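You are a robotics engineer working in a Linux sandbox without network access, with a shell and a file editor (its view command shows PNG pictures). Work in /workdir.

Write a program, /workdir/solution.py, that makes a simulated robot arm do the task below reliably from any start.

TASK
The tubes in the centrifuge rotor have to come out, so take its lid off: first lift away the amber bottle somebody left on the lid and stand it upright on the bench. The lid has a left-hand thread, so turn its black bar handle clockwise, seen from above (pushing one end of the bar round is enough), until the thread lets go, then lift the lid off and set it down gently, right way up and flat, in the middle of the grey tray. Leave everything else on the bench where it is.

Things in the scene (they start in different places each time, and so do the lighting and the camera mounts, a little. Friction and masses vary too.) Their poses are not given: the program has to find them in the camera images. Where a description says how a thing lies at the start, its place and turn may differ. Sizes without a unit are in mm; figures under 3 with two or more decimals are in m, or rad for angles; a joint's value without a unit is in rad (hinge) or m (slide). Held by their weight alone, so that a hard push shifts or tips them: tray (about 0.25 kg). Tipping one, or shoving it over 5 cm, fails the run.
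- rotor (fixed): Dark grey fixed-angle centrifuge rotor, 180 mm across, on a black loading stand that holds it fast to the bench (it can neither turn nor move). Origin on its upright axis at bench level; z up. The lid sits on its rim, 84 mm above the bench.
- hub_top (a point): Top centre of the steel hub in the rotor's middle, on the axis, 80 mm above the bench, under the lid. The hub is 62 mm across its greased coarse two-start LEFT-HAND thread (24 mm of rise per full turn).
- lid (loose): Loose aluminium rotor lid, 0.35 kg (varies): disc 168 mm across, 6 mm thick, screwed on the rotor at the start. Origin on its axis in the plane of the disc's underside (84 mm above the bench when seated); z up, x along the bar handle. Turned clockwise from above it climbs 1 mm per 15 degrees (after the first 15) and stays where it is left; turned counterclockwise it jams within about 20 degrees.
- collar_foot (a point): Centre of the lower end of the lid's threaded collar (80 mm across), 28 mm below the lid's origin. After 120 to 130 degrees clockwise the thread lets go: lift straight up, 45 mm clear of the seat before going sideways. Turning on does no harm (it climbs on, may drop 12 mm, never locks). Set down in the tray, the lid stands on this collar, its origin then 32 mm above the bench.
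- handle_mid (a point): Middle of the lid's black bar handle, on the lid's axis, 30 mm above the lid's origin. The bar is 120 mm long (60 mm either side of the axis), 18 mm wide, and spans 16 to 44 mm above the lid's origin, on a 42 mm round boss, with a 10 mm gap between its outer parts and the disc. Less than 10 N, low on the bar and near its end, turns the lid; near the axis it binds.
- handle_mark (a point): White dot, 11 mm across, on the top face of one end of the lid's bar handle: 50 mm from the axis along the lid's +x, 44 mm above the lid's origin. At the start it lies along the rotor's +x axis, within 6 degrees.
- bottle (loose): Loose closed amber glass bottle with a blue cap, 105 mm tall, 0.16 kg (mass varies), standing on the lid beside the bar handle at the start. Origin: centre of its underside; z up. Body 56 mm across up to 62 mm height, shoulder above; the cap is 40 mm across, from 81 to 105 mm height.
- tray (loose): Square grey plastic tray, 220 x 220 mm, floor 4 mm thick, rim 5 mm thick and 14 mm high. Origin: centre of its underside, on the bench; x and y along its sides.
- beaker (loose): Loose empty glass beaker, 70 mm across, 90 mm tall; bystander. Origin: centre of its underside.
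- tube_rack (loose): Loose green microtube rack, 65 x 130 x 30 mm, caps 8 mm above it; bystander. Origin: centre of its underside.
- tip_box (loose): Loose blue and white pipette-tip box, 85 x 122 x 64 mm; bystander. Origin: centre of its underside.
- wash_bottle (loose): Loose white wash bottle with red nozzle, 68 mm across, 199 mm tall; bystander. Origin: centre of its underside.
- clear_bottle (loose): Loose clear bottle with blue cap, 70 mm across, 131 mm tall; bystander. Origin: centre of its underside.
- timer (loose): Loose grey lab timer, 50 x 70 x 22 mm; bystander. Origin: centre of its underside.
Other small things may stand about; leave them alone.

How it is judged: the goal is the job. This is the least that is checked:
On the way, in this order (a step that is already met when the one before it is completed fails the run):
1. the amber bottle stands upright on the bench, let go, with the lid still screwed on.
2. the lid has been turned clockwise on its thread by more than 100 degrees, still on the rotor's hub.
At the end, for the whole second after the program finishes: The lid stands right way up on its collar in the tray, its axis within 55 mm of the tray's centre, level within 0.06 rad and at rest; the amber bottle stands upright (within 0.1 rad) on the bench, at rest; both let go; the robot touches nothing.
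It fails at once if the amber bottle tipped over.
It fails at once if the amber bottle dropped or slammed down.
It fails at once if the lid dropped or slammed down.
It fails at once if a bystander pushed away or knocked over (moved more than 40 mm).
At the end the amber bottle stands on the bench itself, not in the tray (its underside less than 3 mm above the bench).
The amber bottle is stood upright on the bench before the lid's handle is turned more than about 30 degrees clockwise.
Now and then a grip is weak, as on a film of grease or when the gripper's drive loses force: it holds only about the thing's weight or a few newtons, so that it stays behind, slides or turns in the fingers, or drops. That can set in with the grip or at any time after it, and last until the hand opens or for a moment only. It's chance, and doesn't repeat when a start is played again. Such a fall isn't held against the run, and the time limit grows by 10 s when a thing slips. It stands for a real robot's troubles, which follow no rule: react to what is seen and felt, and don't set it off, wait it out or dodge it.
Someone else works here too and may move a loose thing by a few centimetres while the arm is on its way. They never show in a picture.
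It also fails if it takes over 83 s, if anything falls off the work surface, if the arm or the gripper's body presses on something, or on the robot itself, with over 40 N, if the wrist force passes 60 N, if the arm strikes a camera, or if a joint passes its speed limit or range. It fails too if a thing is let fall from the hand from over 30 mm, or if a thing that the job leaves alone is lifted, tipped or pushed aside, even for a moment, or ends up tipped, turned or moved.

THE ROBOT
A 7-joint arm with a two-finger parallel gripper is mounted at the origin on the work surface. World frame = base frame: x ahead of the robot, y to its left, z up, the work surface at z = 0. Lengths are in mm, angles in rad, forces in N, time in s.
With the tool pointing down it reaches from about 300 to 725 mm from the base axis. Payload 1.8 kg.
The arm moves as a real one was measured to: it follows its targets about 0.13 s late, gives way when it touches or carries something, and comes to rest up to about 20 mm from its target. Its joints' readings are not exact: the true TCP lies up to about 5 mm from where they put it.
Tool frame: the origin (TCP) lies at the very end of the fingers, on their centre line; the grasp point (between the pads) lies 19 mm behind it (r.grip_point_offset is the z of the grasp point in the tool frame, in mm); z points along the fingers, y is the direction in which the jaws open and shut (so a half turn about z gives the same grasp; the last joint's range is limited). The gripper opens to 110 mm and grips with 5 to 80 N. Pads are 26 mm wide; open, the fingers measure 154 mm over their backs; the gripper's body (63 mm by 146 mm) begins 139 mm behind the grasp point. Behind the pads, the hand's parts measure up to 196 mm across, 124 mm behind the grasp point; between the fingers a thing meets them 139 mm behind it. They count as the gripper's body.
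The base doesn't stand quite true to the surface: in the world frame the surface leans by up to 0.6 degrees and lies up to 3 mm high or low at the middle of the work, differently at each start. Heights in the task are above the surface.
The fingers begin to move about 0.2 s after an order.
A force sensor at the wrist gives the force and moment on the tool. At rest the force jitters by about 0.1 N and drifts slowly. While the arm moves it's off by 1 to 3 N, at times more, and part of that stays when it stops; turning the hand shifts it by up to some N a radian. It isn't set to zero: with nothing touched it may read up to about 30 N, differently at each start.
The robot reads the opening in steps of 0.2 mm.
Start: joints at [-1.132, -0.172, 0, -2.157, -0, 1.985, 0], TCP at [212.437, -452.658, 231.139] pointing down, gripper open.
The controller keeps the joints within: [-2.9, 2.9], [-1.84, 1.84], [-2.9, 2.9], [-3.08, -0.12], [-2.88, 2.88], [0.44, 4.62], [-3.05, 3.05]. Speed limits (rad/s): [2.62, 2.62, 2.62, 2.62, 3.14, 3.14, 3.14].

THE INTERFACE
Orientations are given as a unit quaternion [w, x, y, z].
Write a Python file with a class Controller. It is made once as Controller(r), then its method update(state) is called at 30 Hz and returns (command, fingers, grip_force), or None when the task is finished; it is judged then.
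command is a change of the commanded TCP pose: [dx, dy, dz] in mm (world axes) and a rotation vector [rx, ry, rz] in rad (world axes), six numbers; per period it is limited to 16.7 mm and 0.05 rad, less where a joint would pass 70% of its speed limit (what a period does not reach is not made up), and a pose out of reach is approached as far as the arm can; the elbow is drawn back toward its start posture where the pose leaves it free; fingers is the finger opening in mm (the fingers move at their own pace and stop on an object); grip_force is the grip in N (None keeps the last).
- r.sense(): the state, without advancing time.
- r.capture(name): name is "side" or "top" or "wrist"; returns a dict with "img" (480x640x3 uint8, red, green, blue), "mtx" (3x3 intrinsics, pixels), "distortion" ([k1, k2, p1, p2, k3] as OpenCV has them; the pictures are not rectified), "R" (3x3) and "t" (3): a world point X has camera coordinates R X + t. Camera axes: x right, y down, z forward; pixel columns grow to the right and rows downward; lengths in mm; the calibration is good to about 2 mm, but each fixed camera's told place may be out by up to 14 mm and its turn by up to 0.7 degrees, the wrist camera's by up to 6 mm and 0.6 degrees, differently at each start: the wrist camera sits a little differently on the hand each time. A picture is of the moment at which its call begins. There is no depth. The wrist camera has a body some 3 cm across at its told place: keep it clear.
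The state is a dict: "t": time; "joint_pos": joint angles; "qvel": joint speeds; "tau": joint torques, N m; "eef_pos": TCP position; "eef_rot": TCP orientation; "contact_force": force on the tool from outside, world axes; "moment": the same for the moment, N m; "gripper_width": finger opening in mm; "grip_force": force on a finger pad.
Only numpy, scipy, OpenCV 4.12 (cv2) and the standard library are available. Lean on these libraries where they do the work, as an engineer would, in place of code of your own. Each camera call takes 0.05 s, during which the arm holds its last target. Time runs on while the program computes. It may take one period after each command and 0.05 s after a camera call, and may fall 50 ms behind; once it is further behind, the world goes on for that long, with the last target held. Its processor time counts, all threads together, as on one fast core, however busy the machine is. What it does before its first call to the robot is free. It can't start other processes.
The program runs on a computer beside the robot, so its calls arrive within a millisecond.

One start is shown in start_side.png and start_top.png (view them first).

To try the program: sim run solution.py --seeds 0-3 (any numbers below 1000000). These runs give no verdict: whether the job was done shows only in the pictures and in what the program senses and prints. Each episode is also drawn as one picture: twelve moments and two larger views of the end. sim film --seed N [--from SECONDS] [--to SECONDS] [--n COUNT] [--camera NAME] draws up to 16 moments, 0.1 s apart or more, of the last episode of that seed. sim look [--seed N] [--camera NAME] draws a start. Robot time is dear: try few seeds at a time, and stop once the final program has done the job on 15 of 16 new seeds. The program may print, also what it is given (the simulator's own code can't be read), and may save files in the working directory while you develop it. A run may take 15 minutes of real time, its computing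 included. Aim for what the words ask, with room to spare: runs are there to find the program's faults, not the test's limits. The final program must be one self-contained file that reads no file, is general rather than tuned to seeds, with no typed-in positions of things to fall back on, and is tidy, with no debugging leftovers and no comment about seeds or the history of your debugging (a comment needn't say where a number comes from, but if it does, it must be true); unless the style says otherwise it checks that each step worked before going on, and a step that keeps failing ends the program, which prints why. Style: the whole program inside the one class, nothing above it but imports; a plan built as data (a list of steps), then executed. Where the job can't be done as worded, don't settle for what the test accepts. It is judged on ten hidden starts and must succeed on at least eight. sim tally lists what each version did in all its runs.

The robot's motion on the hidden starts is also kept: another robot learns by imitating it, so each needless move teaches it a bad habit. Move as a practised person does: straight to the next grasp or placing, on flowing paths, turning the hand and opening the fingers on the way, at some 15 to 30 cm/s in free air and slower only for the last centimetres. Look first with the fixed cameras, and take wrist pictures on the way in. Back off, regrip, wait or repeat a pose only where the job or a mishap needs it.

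View /workdir/start_side.png

View /workdir/start_top.png

```bash
cd /workdir; ls -la; sim --help; nproc; python3 -c "import cv2,scipy,numpy,sys;print(cv2.__version__,scipy.__version__,numpy.__version__,sys.version)"
```

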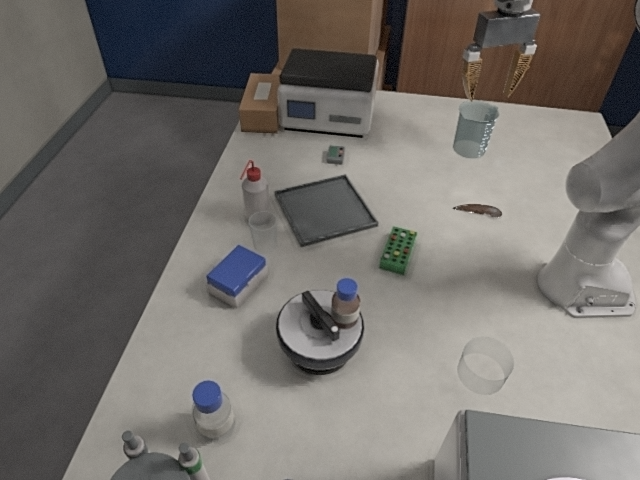

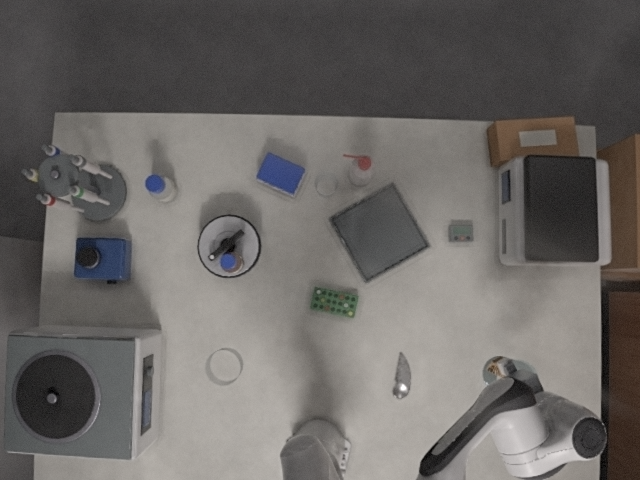

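```text
total 788
drwxr-xr-x  3 agent agent   4096 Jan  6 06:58 .
drwxr-xr-x 23 root  root    4096 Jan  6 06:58 ..
drwxr-xr-x  2 agent agent   4096 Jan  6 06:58 pics
-rw-r--r--  1 agent agent 400507 Jan  1  1970 start_side.png
-rw-r--r--  1 agent agent 392834 Jan  1  1970 start_top.png
usage: sim [-h] {run,look,film,tally} ...

positional arguments:
  {run,look,film,tally}

options:
  -h, --help            show this help message and exit
4
4.12.0 1.16.1 2.3.5 3.13.15 (main, Aug  5 2026, 12:25:43) [GCC 15.3.0]
```

```bash
cd /workdir; for c in run look film tally; do sim $c --help; done; ls pics; sim tally
```

```text
usage: sim run [-h] [--seeds SEEDS] [--film] program

positional arguments:
  program

options:
  -h, --help     show this help message and exit
  --seeds SEEDS
  --film
usage: sim look [-h] [--seed SEED] [--camera CAMERA]

options:
  -h, --help       show this help message and exit
  --seed SEED
  --camera CAMERA
usage: sim film [-h] [--seed SEED] [--from START] [--to STOP] [--n N]
                [--camera CAMERA]

options:
  -h, --help       show this help message and exit
  --seed SEED
  --from START
  --to STOP
  --n N
  --camera CAMERA
usage: sim tally [-h] [program]

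positional arguments:
  program

options:
  -h, --help  show this help message and exit
no runs yet
```

```bash
cd /workdir; for s in 0 1 2 3 4 5; do sim look --seed $s; done; sim look --seed 0 --camera wrist; ls -la pics
```

```text
picture: /workdir/pics/look_1.png
picture: /workdir/pics/look_2.png
picture: /workdir/pics/look_3.png
picture: /workdir/pics/look_4.png
picture: /workdir/pics/look_5.png
picture: /workdir/pics/look_6.png
picture: /workdir/pics/look_7.png
total 2660
drwxr-xr-x 2 agent agent   4096 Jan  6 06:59 .
drwxr-xr-x 3 agent agent   4096 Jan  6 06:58 ..
-rw-r--r-- 1 agent agent 387277 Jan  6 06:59 look_1.png
-rw-r--r-- 1 agent agent 383307 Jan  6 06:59 look_2.png
-rw-r--r-- 1 agent agent 381064 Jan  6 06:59 look_3.png
-rw-r--r-- 1 agent agent 392007 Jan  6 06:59 look_4.png
-rw-r--r-- 1 agent agent 387545 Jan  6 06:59 look_5.png
-rw-r--r-- 1 agent agent 386044 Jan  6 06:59 look_6.png
-rw-r--r-- 1 agent agent 383617 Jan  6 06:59 look_7.png
```

```bash
cd /workdir; for s in 0 1 2 3 4 5; do sim look --seed $s --camera top; done; python3 -c "
import cv2,numpy as np
def g(l,n):
    im=[cv2.imread(f'pics/look_{i}.png') for i in l]
    cv2.imwrite(n,np.vstack([np.hstack(im[:3]),np.hstack(im[3:])]))
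g(range(1,7),'a.png');g(range(8,14),'b.png')"
```

View /workdir/a.png

View /workdir/b.png

View /workdir/pics/look_7.png

```text
picture: /workdir/pics/look_8.png
picture: /workdir/pics/look_9.png
picture: /workdir/pics/look_10.png
picture: /workdir/pics/look_11.png
picture: /workdir/pics/look_12.png
picture: /workdir/pics/look_13.png
```

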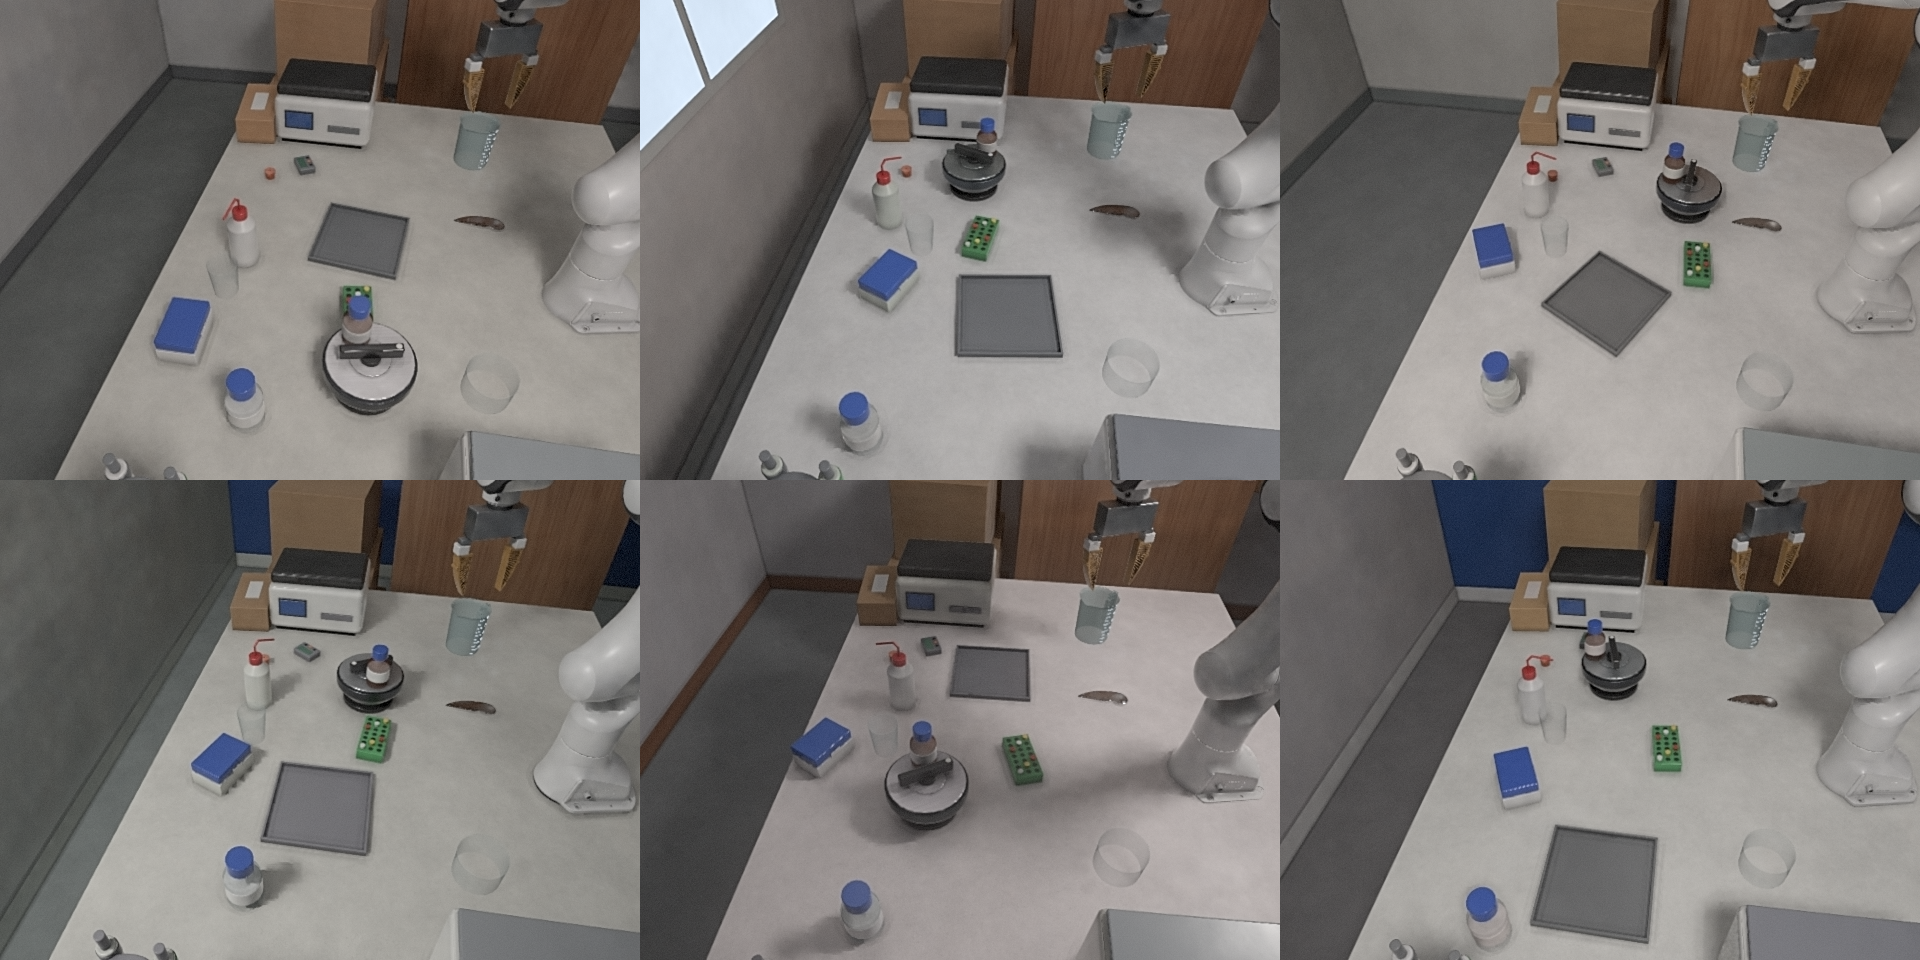

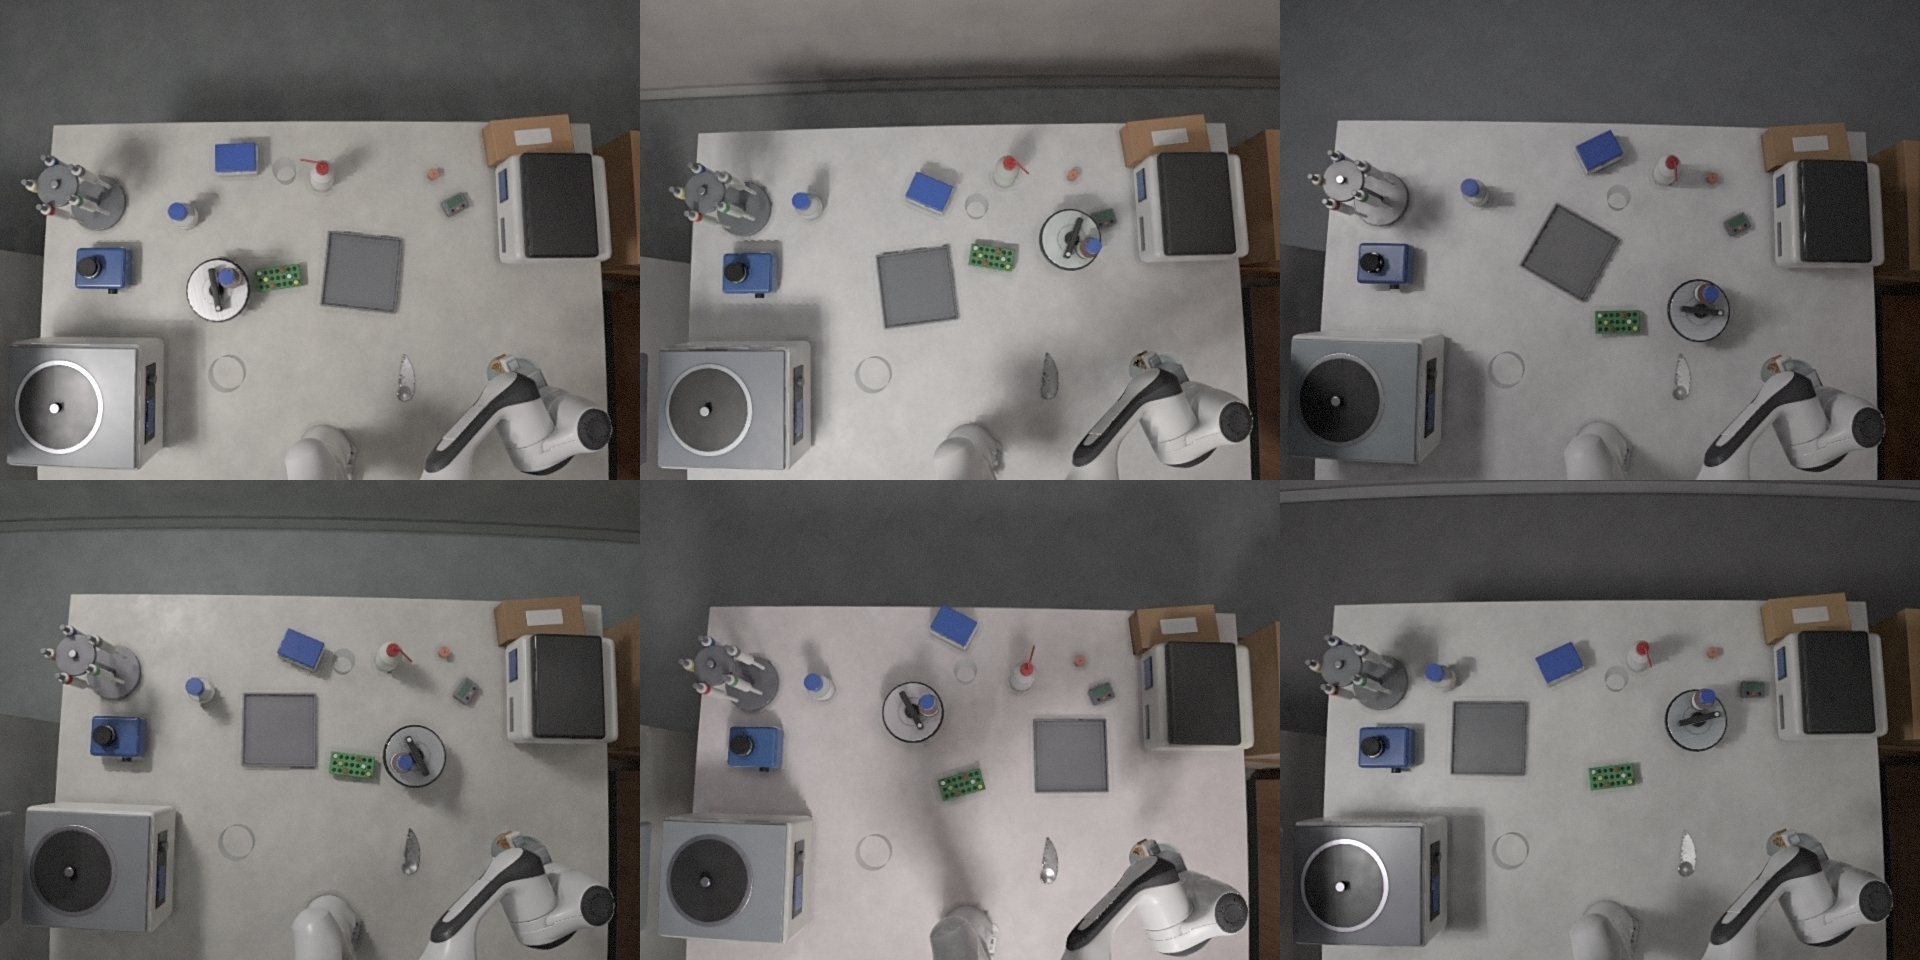

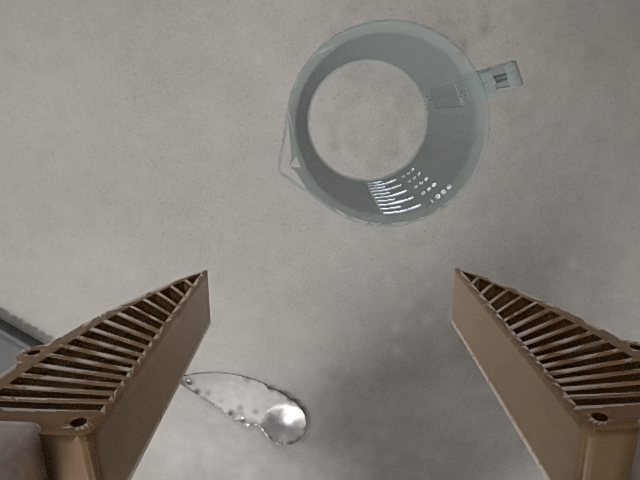

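```bash
cd /workdir; mkdir -p dev data; cat > dev/probe0.py <<'E'
import numpy as np, pickle, time, os
class Controller:
    def __init__(s,r):
        s.r=r
    def update(s,st):
        d={n:s.r.capture(n) for n in ('top','side','wrist')}
        d['state']=st
        n=len([f for f in os.listdir('/workdir/data') if f.startswith('start')])
        pickle.dump(d,open(f'/workdir/data/start_{time.time():.3f}_{os.getpid()}.pkl','wb'))
        np.set_printoptions(precision=3,suppress=True)
        print(st, s.r.grip_point_offset, [a for a in dir(s.r) if a[0]!='_'])
        for k in ('top','side','wrist'):
            c=d[k];print(k,c['mtx'],c['distortion'],c['R'],-np.array(c['R']).T@c['t'])
        return None
E
time sim run dev/probe0.py --seeds 0-1; ls data
```

```text
seed 0: ran (1.45 s)
  peaks (forces smoothed over 0.04 s; joint_speed as a share of its limit): {'wrist_N': 0.07, 'joint_speed': 0.0}
  printed:
    {'t': 0.0, 'joint_pos': array([-1.132, -0.17 ,  0.   , -2.157, -0.   ,  1.985,  0.   ]), 'qvel': array([-0.001, -0.001, -0.001, -0.001,  0.   ,  0.001,  0.   ]), 'tau': array([ -0.068, -27.072,  -0.228,  25.266,   0.723,   2.693,  -0.066]), 'eef_pos': array([ 212.427, -452.609,  230.532]), 'eef_rot': array([-0.   ,  0.844, -0.536, -0.   ]), 'contact_force': array([  7.177,  14.026, -23.509]), 'moment': array([ 0.436, -0.025,  0.117]), 'grip_force': 0.0, 'gripper_width': 110.58} -18.9 ['MotionError', 'capture', 'grip_point_offset', 'sense']
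    top [[501.785   0.    320.643]
     [  0.    501.785 234.568]
     [  0.      0.      1.   ]] [-0.09  0.    0.    0.    0.  ] [[-0.013 -1.    -0.005]
     [-0.993  0.014 -0.117]
     [ 0.117  0.003 -0.993]] [ 453.652    1.42  1490.756]
    side [[500.049   0.    312.092]
     [  0.    500.049 238.25 ]
     [  0.      0.      1.   ]] [-0.057  0.     0.     0.     0.   ] [[-0.985 -0.172  0.019]
     [-0.135  0.69  -0.711]
     [ 0.109 -0.703 -0.703]] [488.319 812.028 895.625]
    wrist [[517.267   0.    325.848]
     [  0.    517.267 234.603]
     [  0.      0.      1.   ]] [-0.095  0.     0.     0.     0.   ] [[-0.905 -0.426  0.   ]
     [-0.414  0.879  0.235]
     [-0.1    0.213 -0.972]] [ 246.852 -522.795  452.622]
seed 1: ran (1.45 s)
  peaks (forces smoothed over 0.04 s; joint_speed as a share of its limit): {'wrist_N': 0.04, 'joint_speed': 0.0}
  printed:
    {'t': 0.0, 'joint_pos': array([-1.132, -0.17 ,  0.   , -2.157,  0.   ,  1.985, -0.   ]), 'qvel': array([-0.001,  0.   ,  0.001,  0.001,  0.001,  0.001,  0.001]), 'tau': array([  0.204, -27.125,   0.092,  25.262,   0.746,   2.689,  -0.066]), 'eef_pos': array([ 212.426, -452.611,  230.531]), 'eef_rot': array([-0.   ,  0.844, -0.536, -0.   ]), 'contact_force': array([  2.153, -13.206,  -6.058]), 'moment': array([ 0.033, -0.001,  0.004]), 'grip_force': 0.0, 'gripper_width': 110.58} -18.9 ['MotionError', 'capture', 'grip_point_offset', 'sense']
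    top [[501.785   0.    320.643]
     [  0.    501.785 234.568]
     [  0.      0.      1.   ]] [-0.09  0.    0.    0.    0.  ] [[-0.02  -1.    -0.009]
     [-0.993  0.021 -0.117]
     [ 0.117  0.006 -0.993]] [ 438.447   24.134 1504.142]
    side [[500.049   0.    312.092]
     [  0.    500.049 238.25 ]
     [  0.      0.      1.   ]] [-0.057  0.     0.     0.     0.   ] [[-0.991 -0.135 -0.004]
     [-0.092  0.695 -0.713]
     [ 0.099 -0.706 -0.701]] [495.443 830.993 904.248]
    wrist [[517.267   0.    325.848]
     [  0.    517.267 234.603]
     [  0.      0.      1.   ]] [-0.095  0.     0.     0.     0.   ] [[-0.905 -0.426  0.   ]
     [-0.414  0.879  0.235]
     [-0.1    0.213 -0.972]] [ 246.845 -522.797  452.624]
2 run
start_1799218795.277_1613.pkl
start_1799218795.449_1614.pkl

real	0m6.898s
user	0m0.052s
sys	0m0.012s
```

```bash
cd /workdir; mkdir -p data/look; for s in $(seq 0 47); do for c in top side; do p=$(sim look --seed $s --camera $c | awk '{print $2}'); mv $p data/look/${c}_$s.png; done; done; python3 -c "
import cv2,numpy as np,pickle,glob
for i,f in enumerate(sorted(glob.glob('data/start*'))):
    d=pickle.load(open(f,'rb'))
    for s in (0,1):
        print(f,s,np.abs(d['top']['img'][...,::-1].astype(int)-cv2.imread(f'data/look/top_{s}.png')).mean())
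ims=[cv2.imread(f'data/look/top_{s}.png')[90:450,80:560] for s in range(6,26)]
cv2.imwrite('a.png',np.vstack([np.hstack(ims[i:i+4]) for i in range(0,20,4)]))
ims=[cv2.imread(f'data/look/top_{s}.png')[90:450,80:560] for s in range(26,46)]
cv2.imwrite('b.png',np.vstack([np.hstack(ims[i:i+4]) for i in range(0,20,4)]))
"
```

View /workdir/a.png

View /workdir/b.png

```text
data/start_1799218795.277_1613.pkl 0 23.90500759548611
data/start_1799218795.277_1613.pkl 1 0.0
data/start_1799218795.449_1614.pkl 0 0.0
data/start_1799218795.449_1614.pkl 1 23.90500759548611
```

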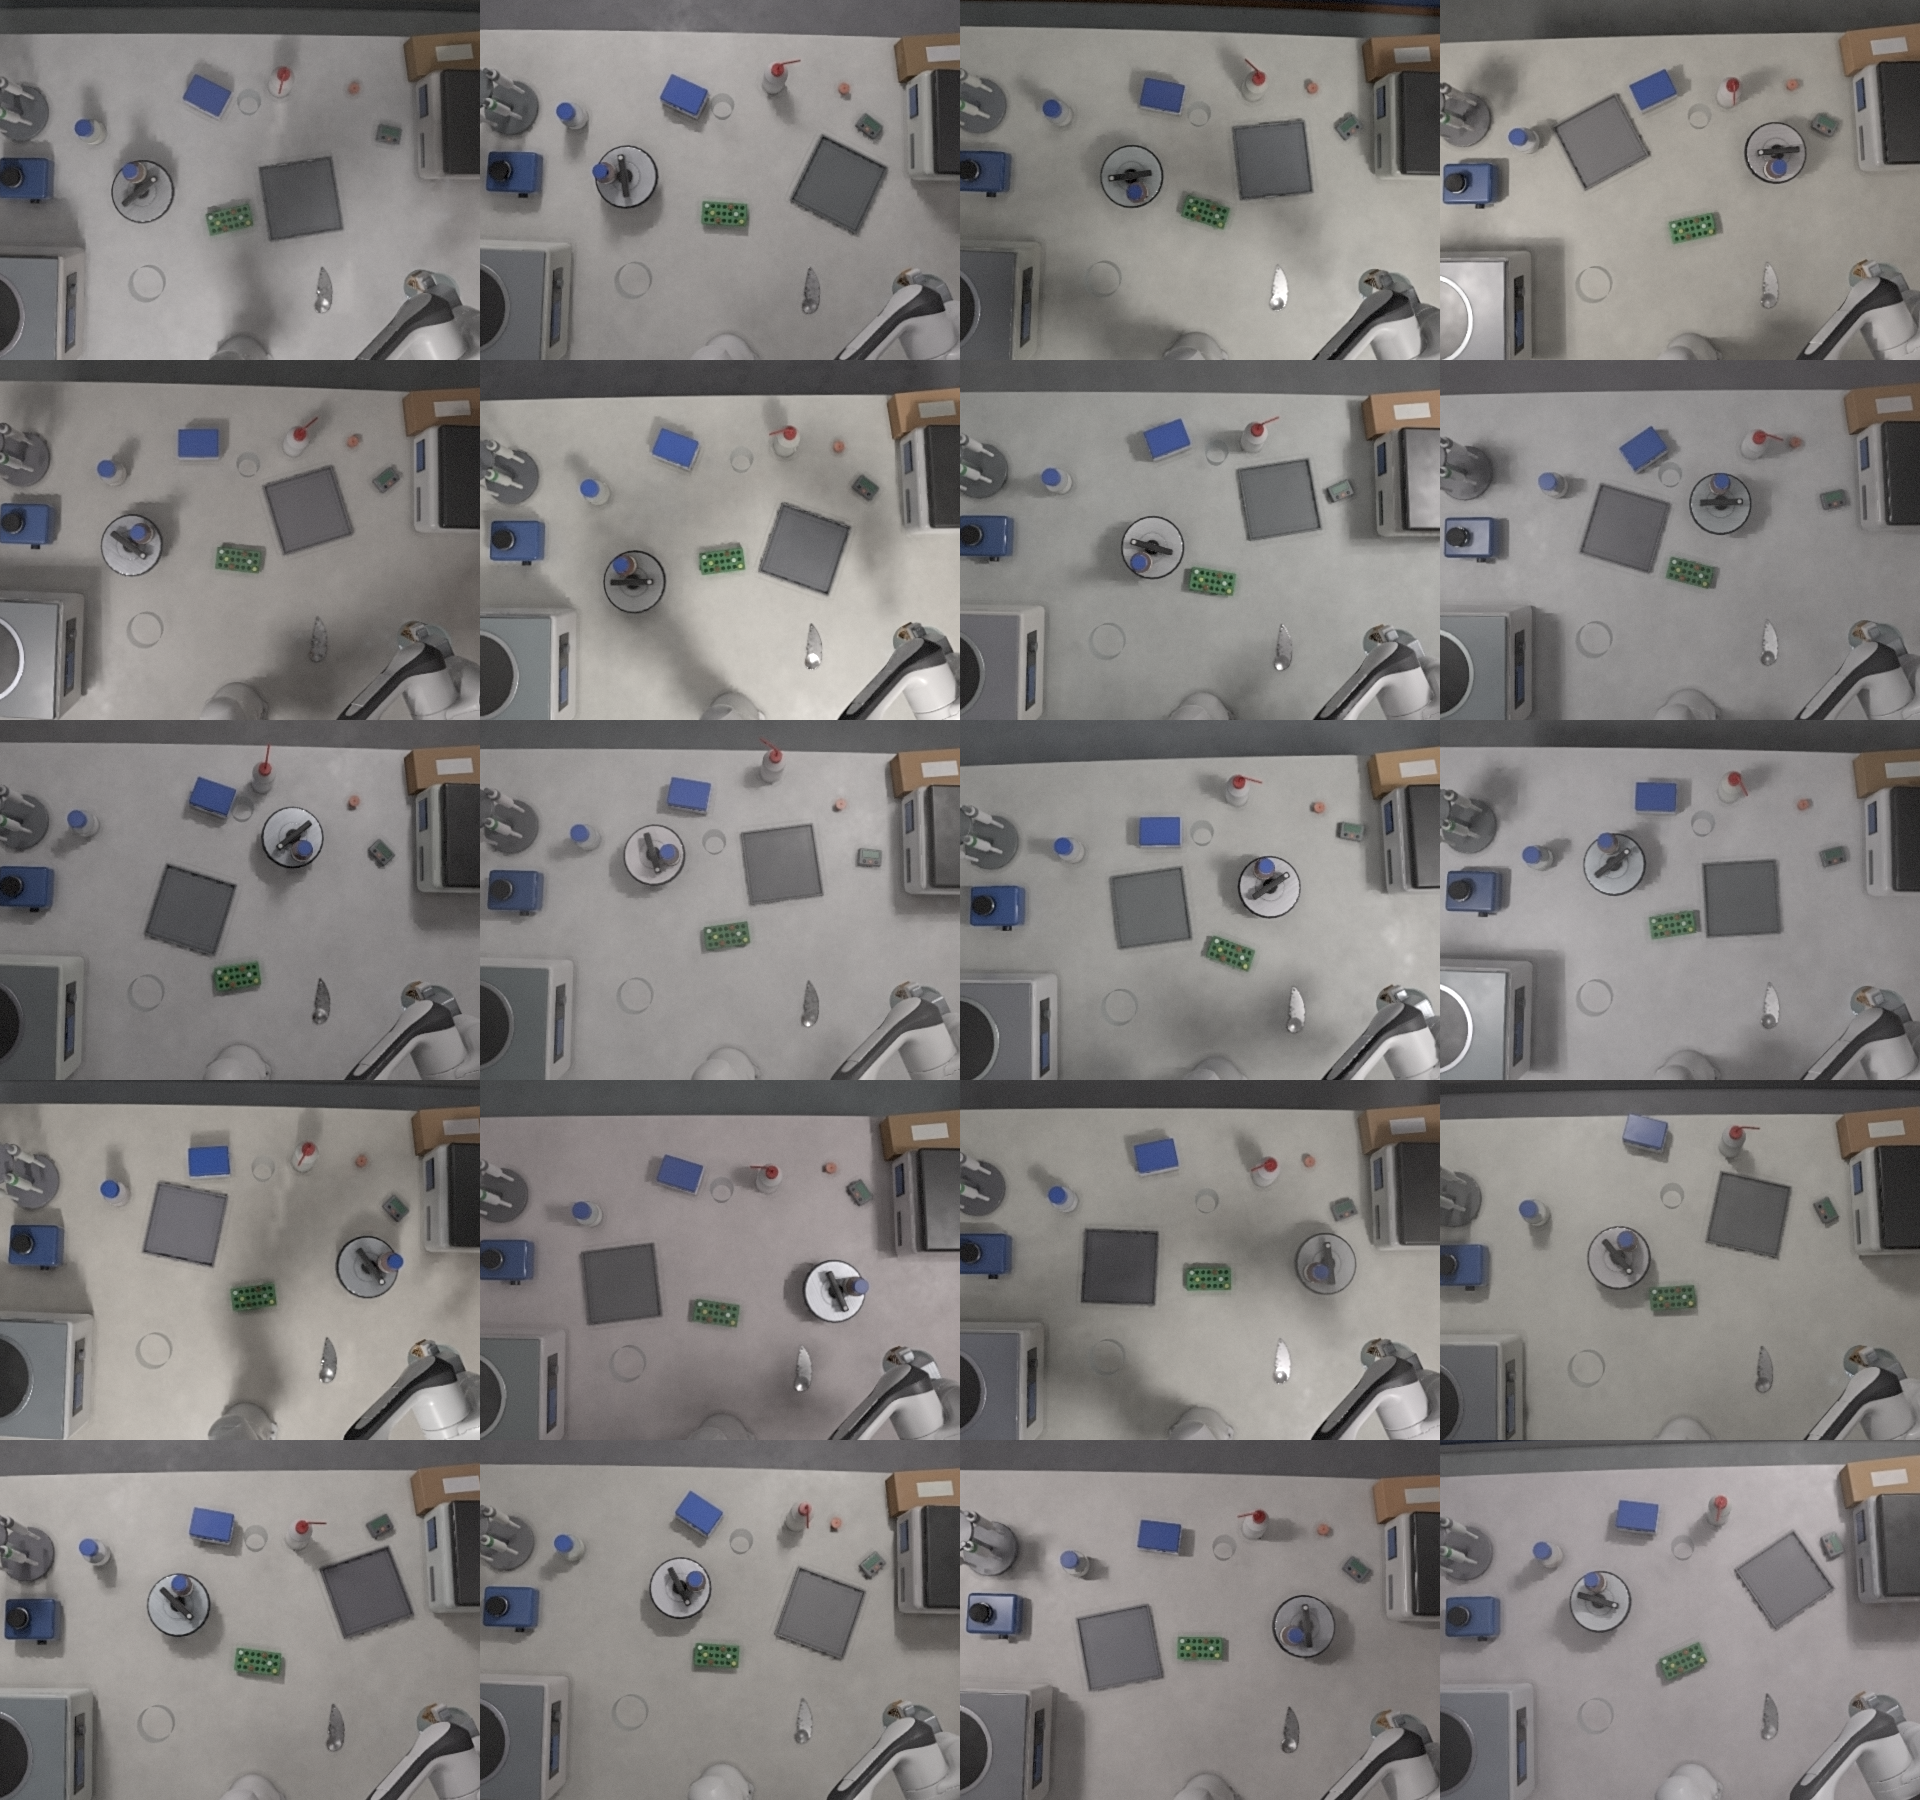

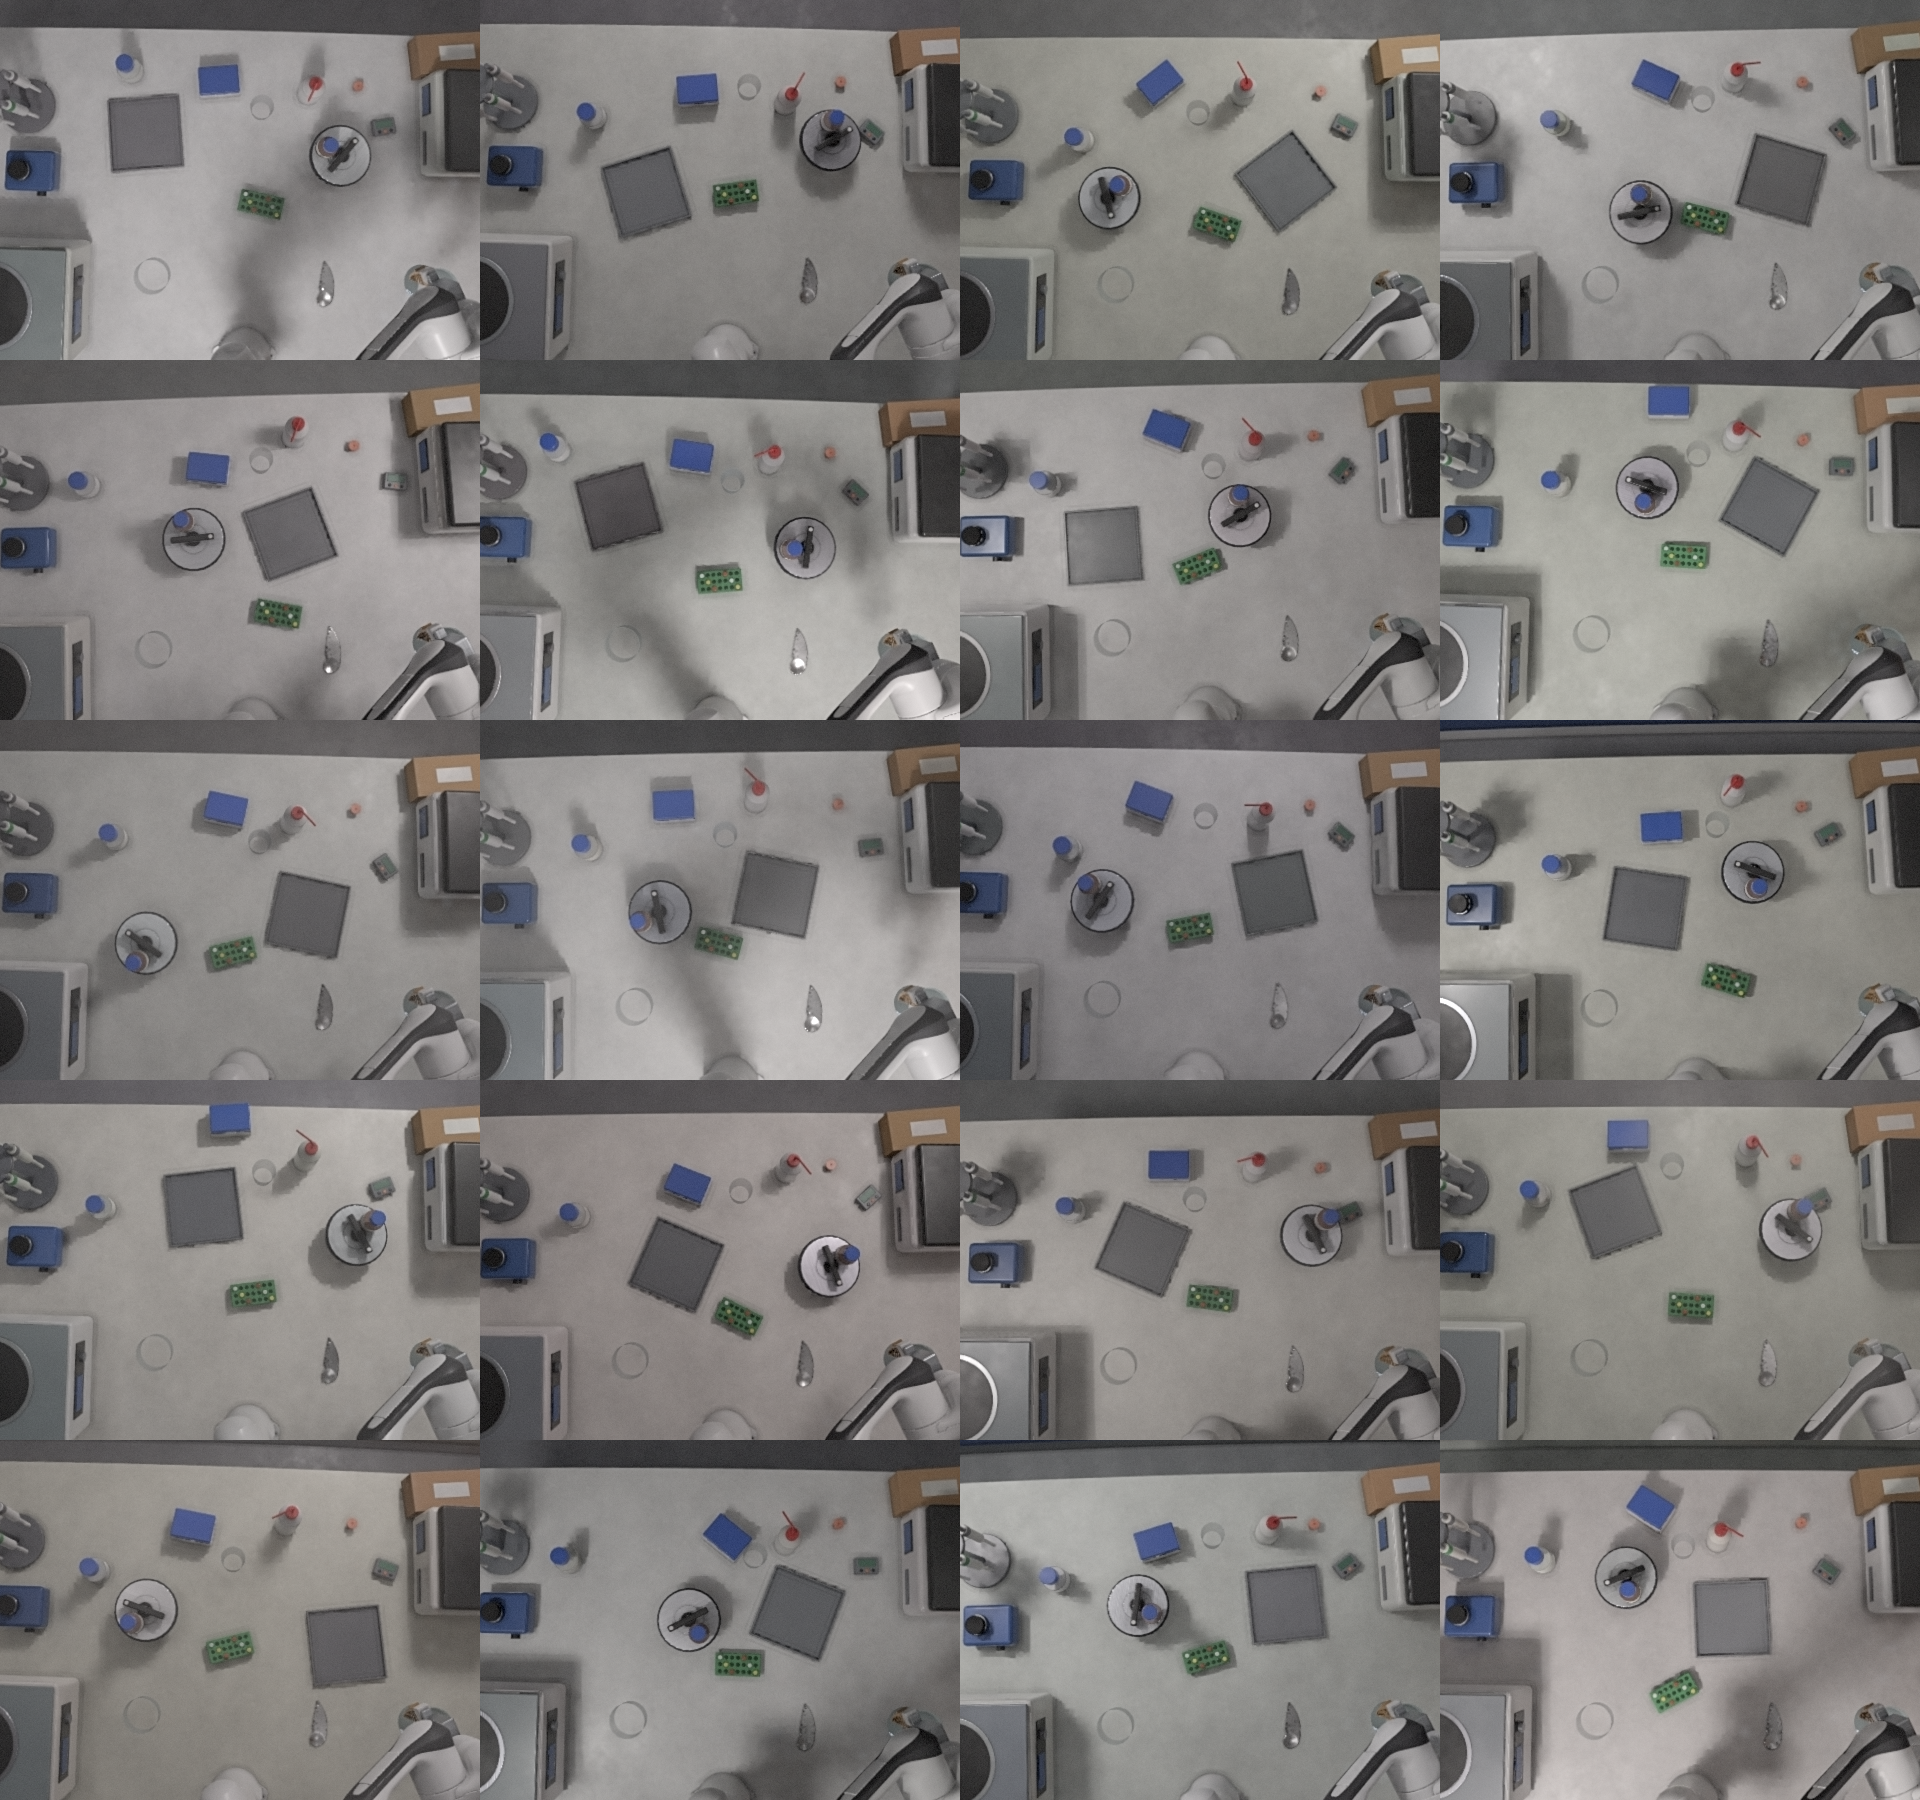

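```bash
cd /workdir; cat > dev/per.py <<'E'
import numpy as np, cv2, pickle, glob, time
from scipy import ndimage
def plan_view(cam, z, centre, half, res):
    """rows = world x, cols = world y"""
    nx,ny=(int(2*h/res)+1 for h in np.broadcast_to(half,2))
    o=np.array([centre[0]-res*(nx-1)/2,centre[1]-res*(ny-1)/2,z])
    R=np.asarray(cam['R']);H=np.c_[R[:,1]*res,R[:,0]*res,R@o+cam['t']]
    m1,m2=cv2.initUndistortRectifyMap(np.asarray(cam['mtx']),np.asarray(cam['distortion']),np.linalg.inv(H),np.eye(3),(ny,nx),cv2.CV_32FC1)
    return cv2.remap(cam['img'],m1,m2,cv2.INTER_LINEAR,borderMode=cv2.BORDER_REPLICATE),o[:2]
def lg(v): return np.log(cv2.cvtColor(v,cv2.COLOR_RGB2GRAY).astype(np.float32)+10)
def vote(g,res,pts,nrm,gap=5,cap=0.25):
    pass
if __name__=='__main__':
    d=pickle.load(open(sorted(glob.glob('data/start*'))[1],'rb'))
    out=[]
    for s in range(48):
        cam=dict(d['top']);cam['img']=cv2.imread(f'data/look/top_{s}.png')[...,::-1].copy()
        t=time.time()
        res=3
        v,o=plan_view(cam,84,(450,0),(400,650),res)
        g=lg(v)
        bh=cv2.morphologyEx(cv2.GaussianBlur(g,(0,0),0.7),cv2.MORPH_BLACKHAT,cv2.getStructuringElement(cv2.MORPH_ELLIPSE,(7,7)))
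        bh=np.minimum(bh,0.2)
        y,x=np.mgrid[-36:37,-36:37]*res;r=np.hypot(x,y)
        k=np.exp(-((r-87)/3)**2);k/=k.sum();k2=np.exp(-((r-99)/3)**2)+np.exp(-((r-76)/3)**2);k-=k2/k2.sum()
        sc=cv2.filter2D(bh,-1,k.astype(np.float32))
        i=np.unravel_index(sc.argmax(),sc.shape);c=o+np.array(i)*res
        s2=sc.copy();cv2.circle(s2,(int(i[1]),int(i[0])),10,0,-1)
        print(s,c,round(sc.max(),3),round(s2.max(),3),round(time.time()-t,3))
        v,_=plan_view(cam,84,c,120,1);out.append(v[...,::-1])
    cv2.imwrite('a.png',np.vstack([np.hstack(out[i:i+8]) for i in range(0,48,8)]))
E
python3 dev/per.py
```

View /workdir/a.png

```text
0 [468.  298.5] 0.14 0.037 0.026
1 [ 603.  -304.5] 0.153 0.039 0.013
2 [ 402.  -265.5] 0.15 0.099 0.012
3 [ 498.  -256.5] 0.178 0.058 0.012
4 [630.  142.5] 0.177 0.038 0.015
5 [ 600.  -262.5] 0.161 0.035 0.013
6 [492.  283.5] 0.171 0.04 0.012
7 [534.  274.5] 0.165 0.055 0.014
8 [534.  202.5] 0.187 0.043 0.017
9 [ 594.  -262.5] 0.173 0.042 0.015
10 [510.  316.5] 0.162 0.05 0.015
11 [405.  250.5] 0.156 0.038 0.016
12 [501.  145.5] 0.175 0.037 0.017
13 [ 621.  -106.5] 0.161 0.035 0.017
14 [ 696.  -142.5] 0.171 0.039 0.016
15 [651.  196.5] 0.178 0.045 0.016
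16 [ 555.  -184.5] 0.174 0.047 0.016
17 [624.  193.5] 0.162 0.034 0.017
18 [ 498.  -346.5] 0.153 0.036 0.015
19 [ 429.  -307.5] 0.15 0.045 0.015
20 [ 507.  -343.5] 0.137 0.041 0.015
21 [528.  181.5] 0.176 0.052 0.019
22 [564.  184.5] 0.169 0.041 0.015
23 [612.  121.5] 0.18 0.039 0.015
24 [ 498.  -283.5] 0.172 0.047 0.015
25 [576.  235.5] 0.159 0.038 0.014
26 [ 585.  -274.5] 0.169 0.045 0.016
27 [ 627.  -304.5] 0.142 0.038 0.015
28 [474.  265.5] 0.182 0.045 0.015
29 [432.  121.5] 0.182 0.048 0.016
30 [525.  139.5] 0.171 0.04 0.022
31 [ 495.  -226.5] 0.165 0.046 0.017
32 [ 588.  -103.5] 0.177 0.043 0.023
33 [672.  100.5] 0.182 0.044 0.015
34 [405.  274.5] 0.164 0.037 0.016
35 [489.  178.5] 0.165 0.04 0.014
36 [522.  286.5] 0.169 0.042 0.016
37 [ 597.  -196.5] 0.187 0.033 0.026
38 [ 588.  -319.5] 0.158 0.043 0.023
39 [ 498.  -295.5] 0.157 0.045 0.021
40 [ 585.  -307.5] 0.161 0.04 0.017
41 [ 600.  -304.5] 0.142 0.039 0.014
42 [552.  274.5] 0.169 0.037 0.015
43 [522.   97.5] 0.182 0.055 0.012
44 [564.  184.5] 0.178 0.069 0.013
45 [645.  160.5] 0.18 0.043 0.012
46 [609.  130.5] 0.18 0.036 0.012
47 [570.  127.5] 0.174 0.044 0.017
```

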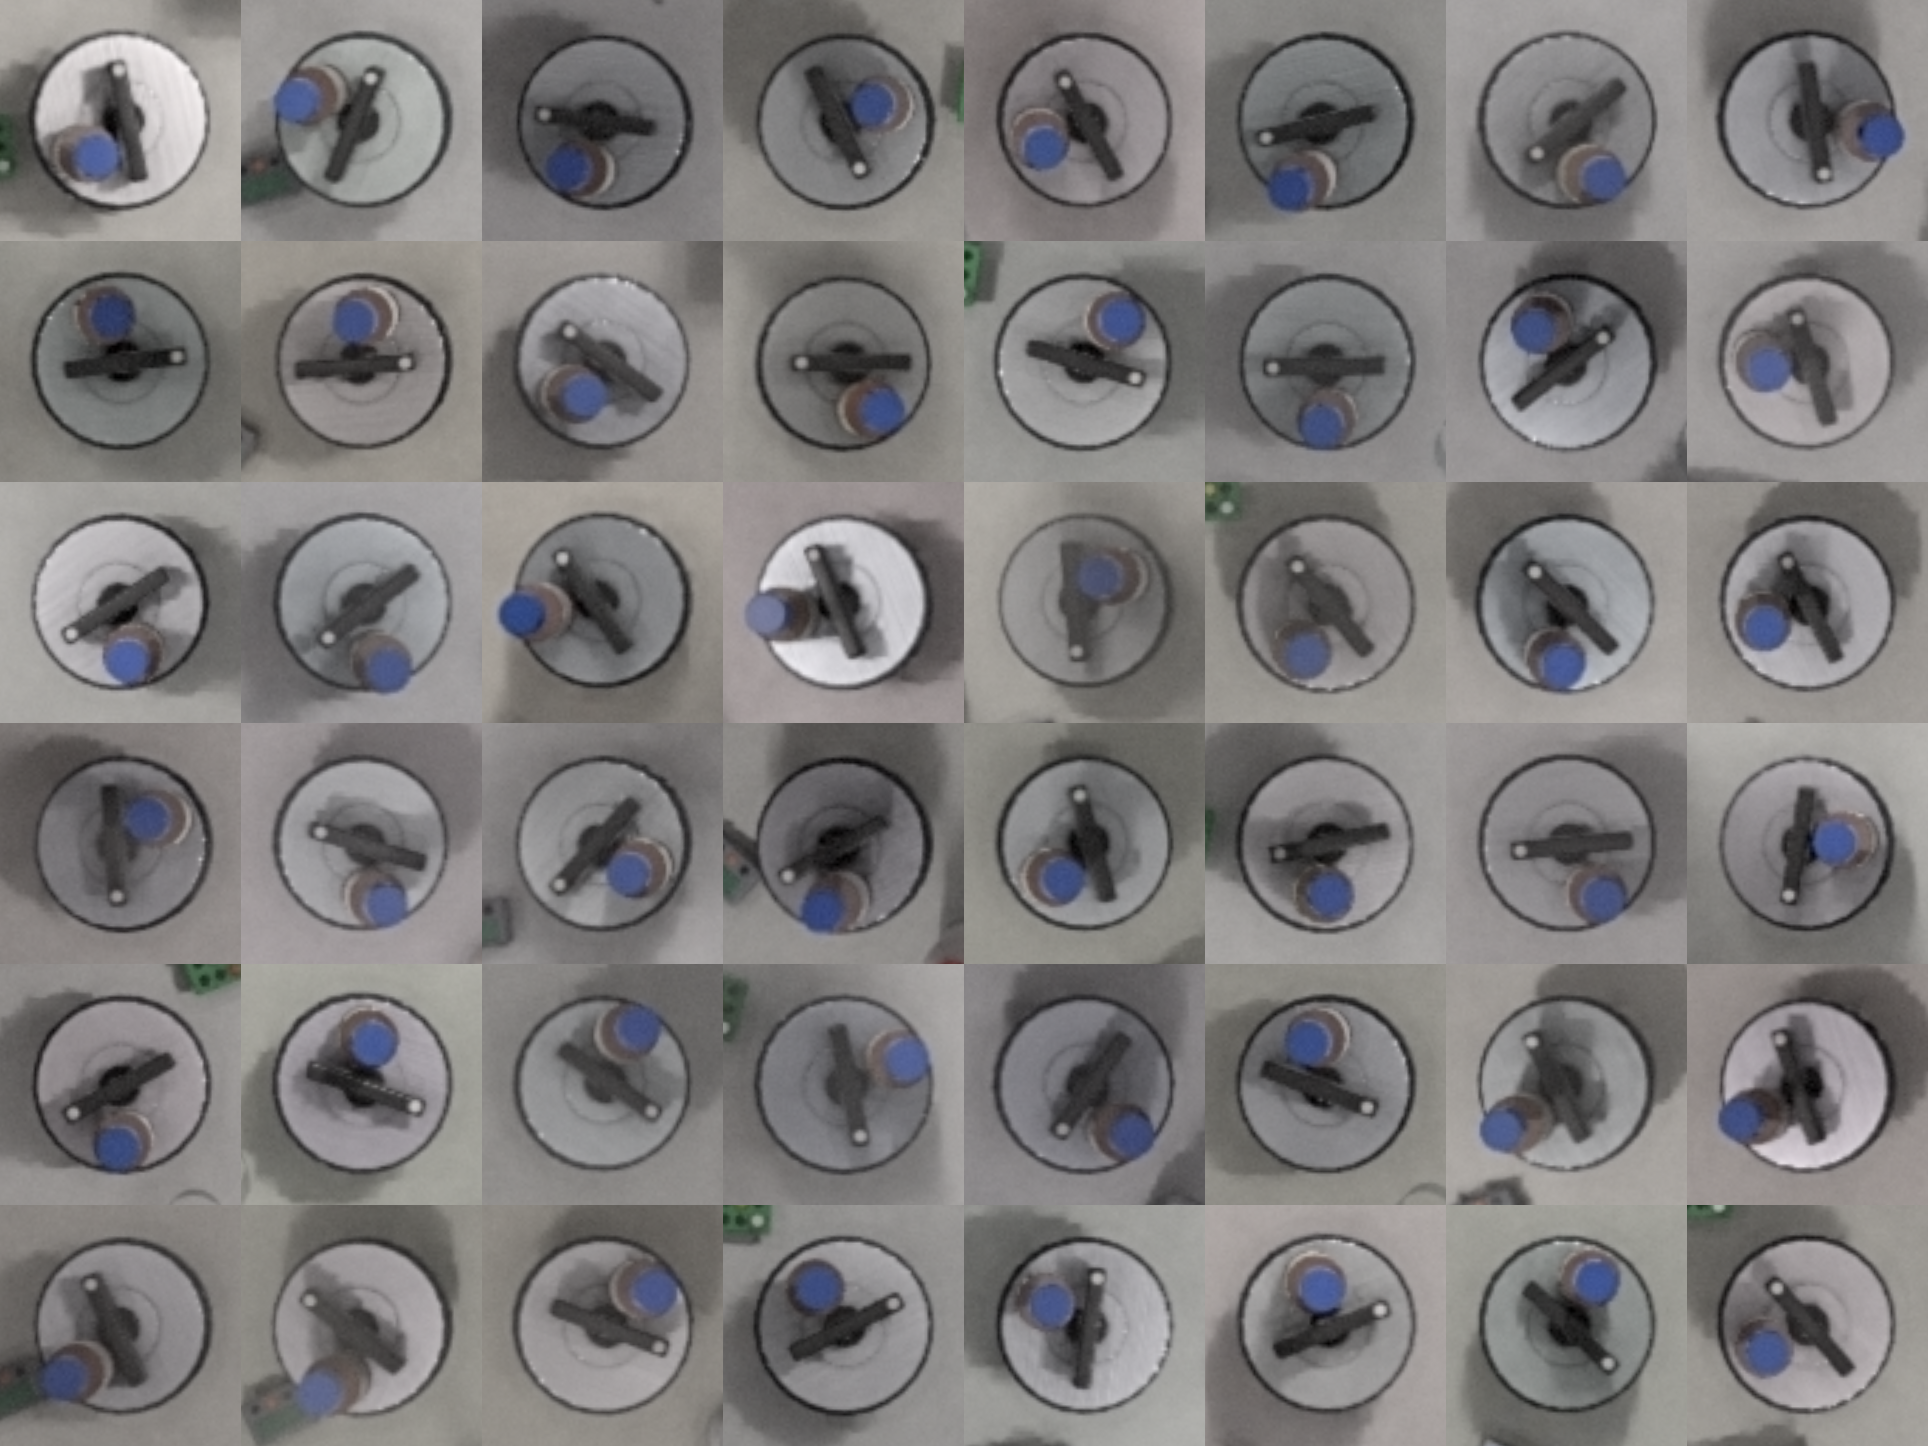

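```bash
cd /workdir; cat > dev/probe1.py <<'E'
import numpy as np, pickle, time, os, cv2
from scipy.spatial.transform import Rotation as Rot
def plan_view(cam, z, centre, half, res):
    nx,ny=(int(2*h/res)+1 for h in np.broadcast_to(half,2))
    o=np.array([centre[0]-res*(nx-1)/2,centre[1]-res*(ny-1)/2,z])
    R=np.asarray(cam['R']);H=np.c_[R[:,1]*res,R[:,0]*res,R@o+cam['t']]
    m1,m2=cv2.initUndistortRectifyMap(np.asarray(cam['mtx']),np.asarray(cam['distortion']),np.linalg.inv(H),np.eye(3),(ny,nx),cv2.CV_32FC1)
    return cv2.remap(cam['img'],m1,m2,cv2.INTER_LINEAR,borderMode=cv2.BORDER_REPLICATE),o[:2]
class Controller:
    def __init__(s,r):
        s.r=r;s.g=s.run();s.log=[];s.pics=[];s.w=110
    def update(s,st):
        s.st=st
        try: d=next(s.g)
        except StopIteration:
            pickle.dump((s.log,s.pics),open(f'/workdir/data/p1_{int(s.c[0])}_{int(s.c[1])}.pkl','wb'));return None
        s.log.append((st,s.cmd.copy(),s.w))
        return [d[0],d[1],d[2],0,0,d[3]],s.w,20
    def pic(s,n='wrist'):
        st=s.r.sense();c=s.r.capture(n);s.pics.append((n,st,c));return c
    def go(s,p,T,every=0):
        a=s.cmd.copy();n=int(T*30)
        for i in range(1,n+1):
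            u=i/n;q=a+(np.array(p)-a)*(10*u**3-15*u**4+6*u**5);d=q-s.cmd;s.cmd=q
            if every and i%every==0:s.pic()
            yield d
    def run(s):
        cam=s.pic('top');s.pic('side');s.pic()
        v,o=plan_view(cam,84,(450,0),(400,650),3)
        g=np.log(cv2.cvtColor(v,cv2.COLOR_RGB2GRAY).astype(np.float32)+10)
        bh=np.minimum(cv2.morphologyEx(cv2.GaussianBlur(g,(0,0),0.7),cv2.MORPH_BLACKHAT,cv2.getStructuringElement(cv2.MORPH_ELLIPSE,(7,7))),.2)
        y,x=np.mgrid[-36:37,-36:37]*3;r=np.hypot(x,y)
        k=np.exp(-((r-87)/3)**2);k/=k.sum();k2=np.exp(-((r-99)/3)**2)+np.exp(-((r-76)/3)**2);k-=k2/k2.sum()
        sc=cv2.filter2D(bh,-1,k.astype(np.float32))
        c=s.c=o+np.array(np.unravel_index(sc.argmax(),sc.shape))*3
        s.cmd=np.r_[s.st['eef_pos'],-1.132]
        az=np.arctan2(c[1],c[0])
        yield from s.go([*c,300,az],3.0)
        yield from s.go(s.cmd,.7);s.pic()
        s.w=80
        yield from s.go([*c,225,az],1.0,10)
        yield from s.go(s.cmd,.5);s.pic()
        s.w=50
        yield from s.go([c[0]+10,c[1],225,az],1.0)
        yield from s.go([c[0]+10,c[1]+10,225,az],1.0);s.pic()
        s.w=18
        yield from s.go([c[0]+10,c[1]+10,225,az-2.4],3.2)
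        yield from s.go(s.cmd,.5);s.pic();s.pic('top');s.pic('side')
E
sim run dev/probe1.py --seeds 0-1; python3 -c "import matplotlib;print(matplotlib.__version__)"
```

```text
seed 0: ran (12.8 s)
  peaks (forces smoothed over 0.04 s; joint_speed as a share of its limit): {'wrist_N': 1.25, 'joint_speed': 0.44}
seed 1: ran (12.8 s)
  peaks (forces smoothed over 0.04 s; joint_speed as a share of its limit): {'wrist_N': 0.87, 'joint_speed': 0.44}
seed 0 drawn, picture: /workdir/pics/film_4_0.png
seed 1 drawn, picture: /workdir/pics/film_4_1.png
2 run
Traceback (most recent call last):
  File "<string>", line 1, in <module>
    import matplotlib;print(matplotlib.__version__)
    ^^^^^^^^^^^^^^^^^
ModuleNotFoundError: No module named 'matplotlib'
```

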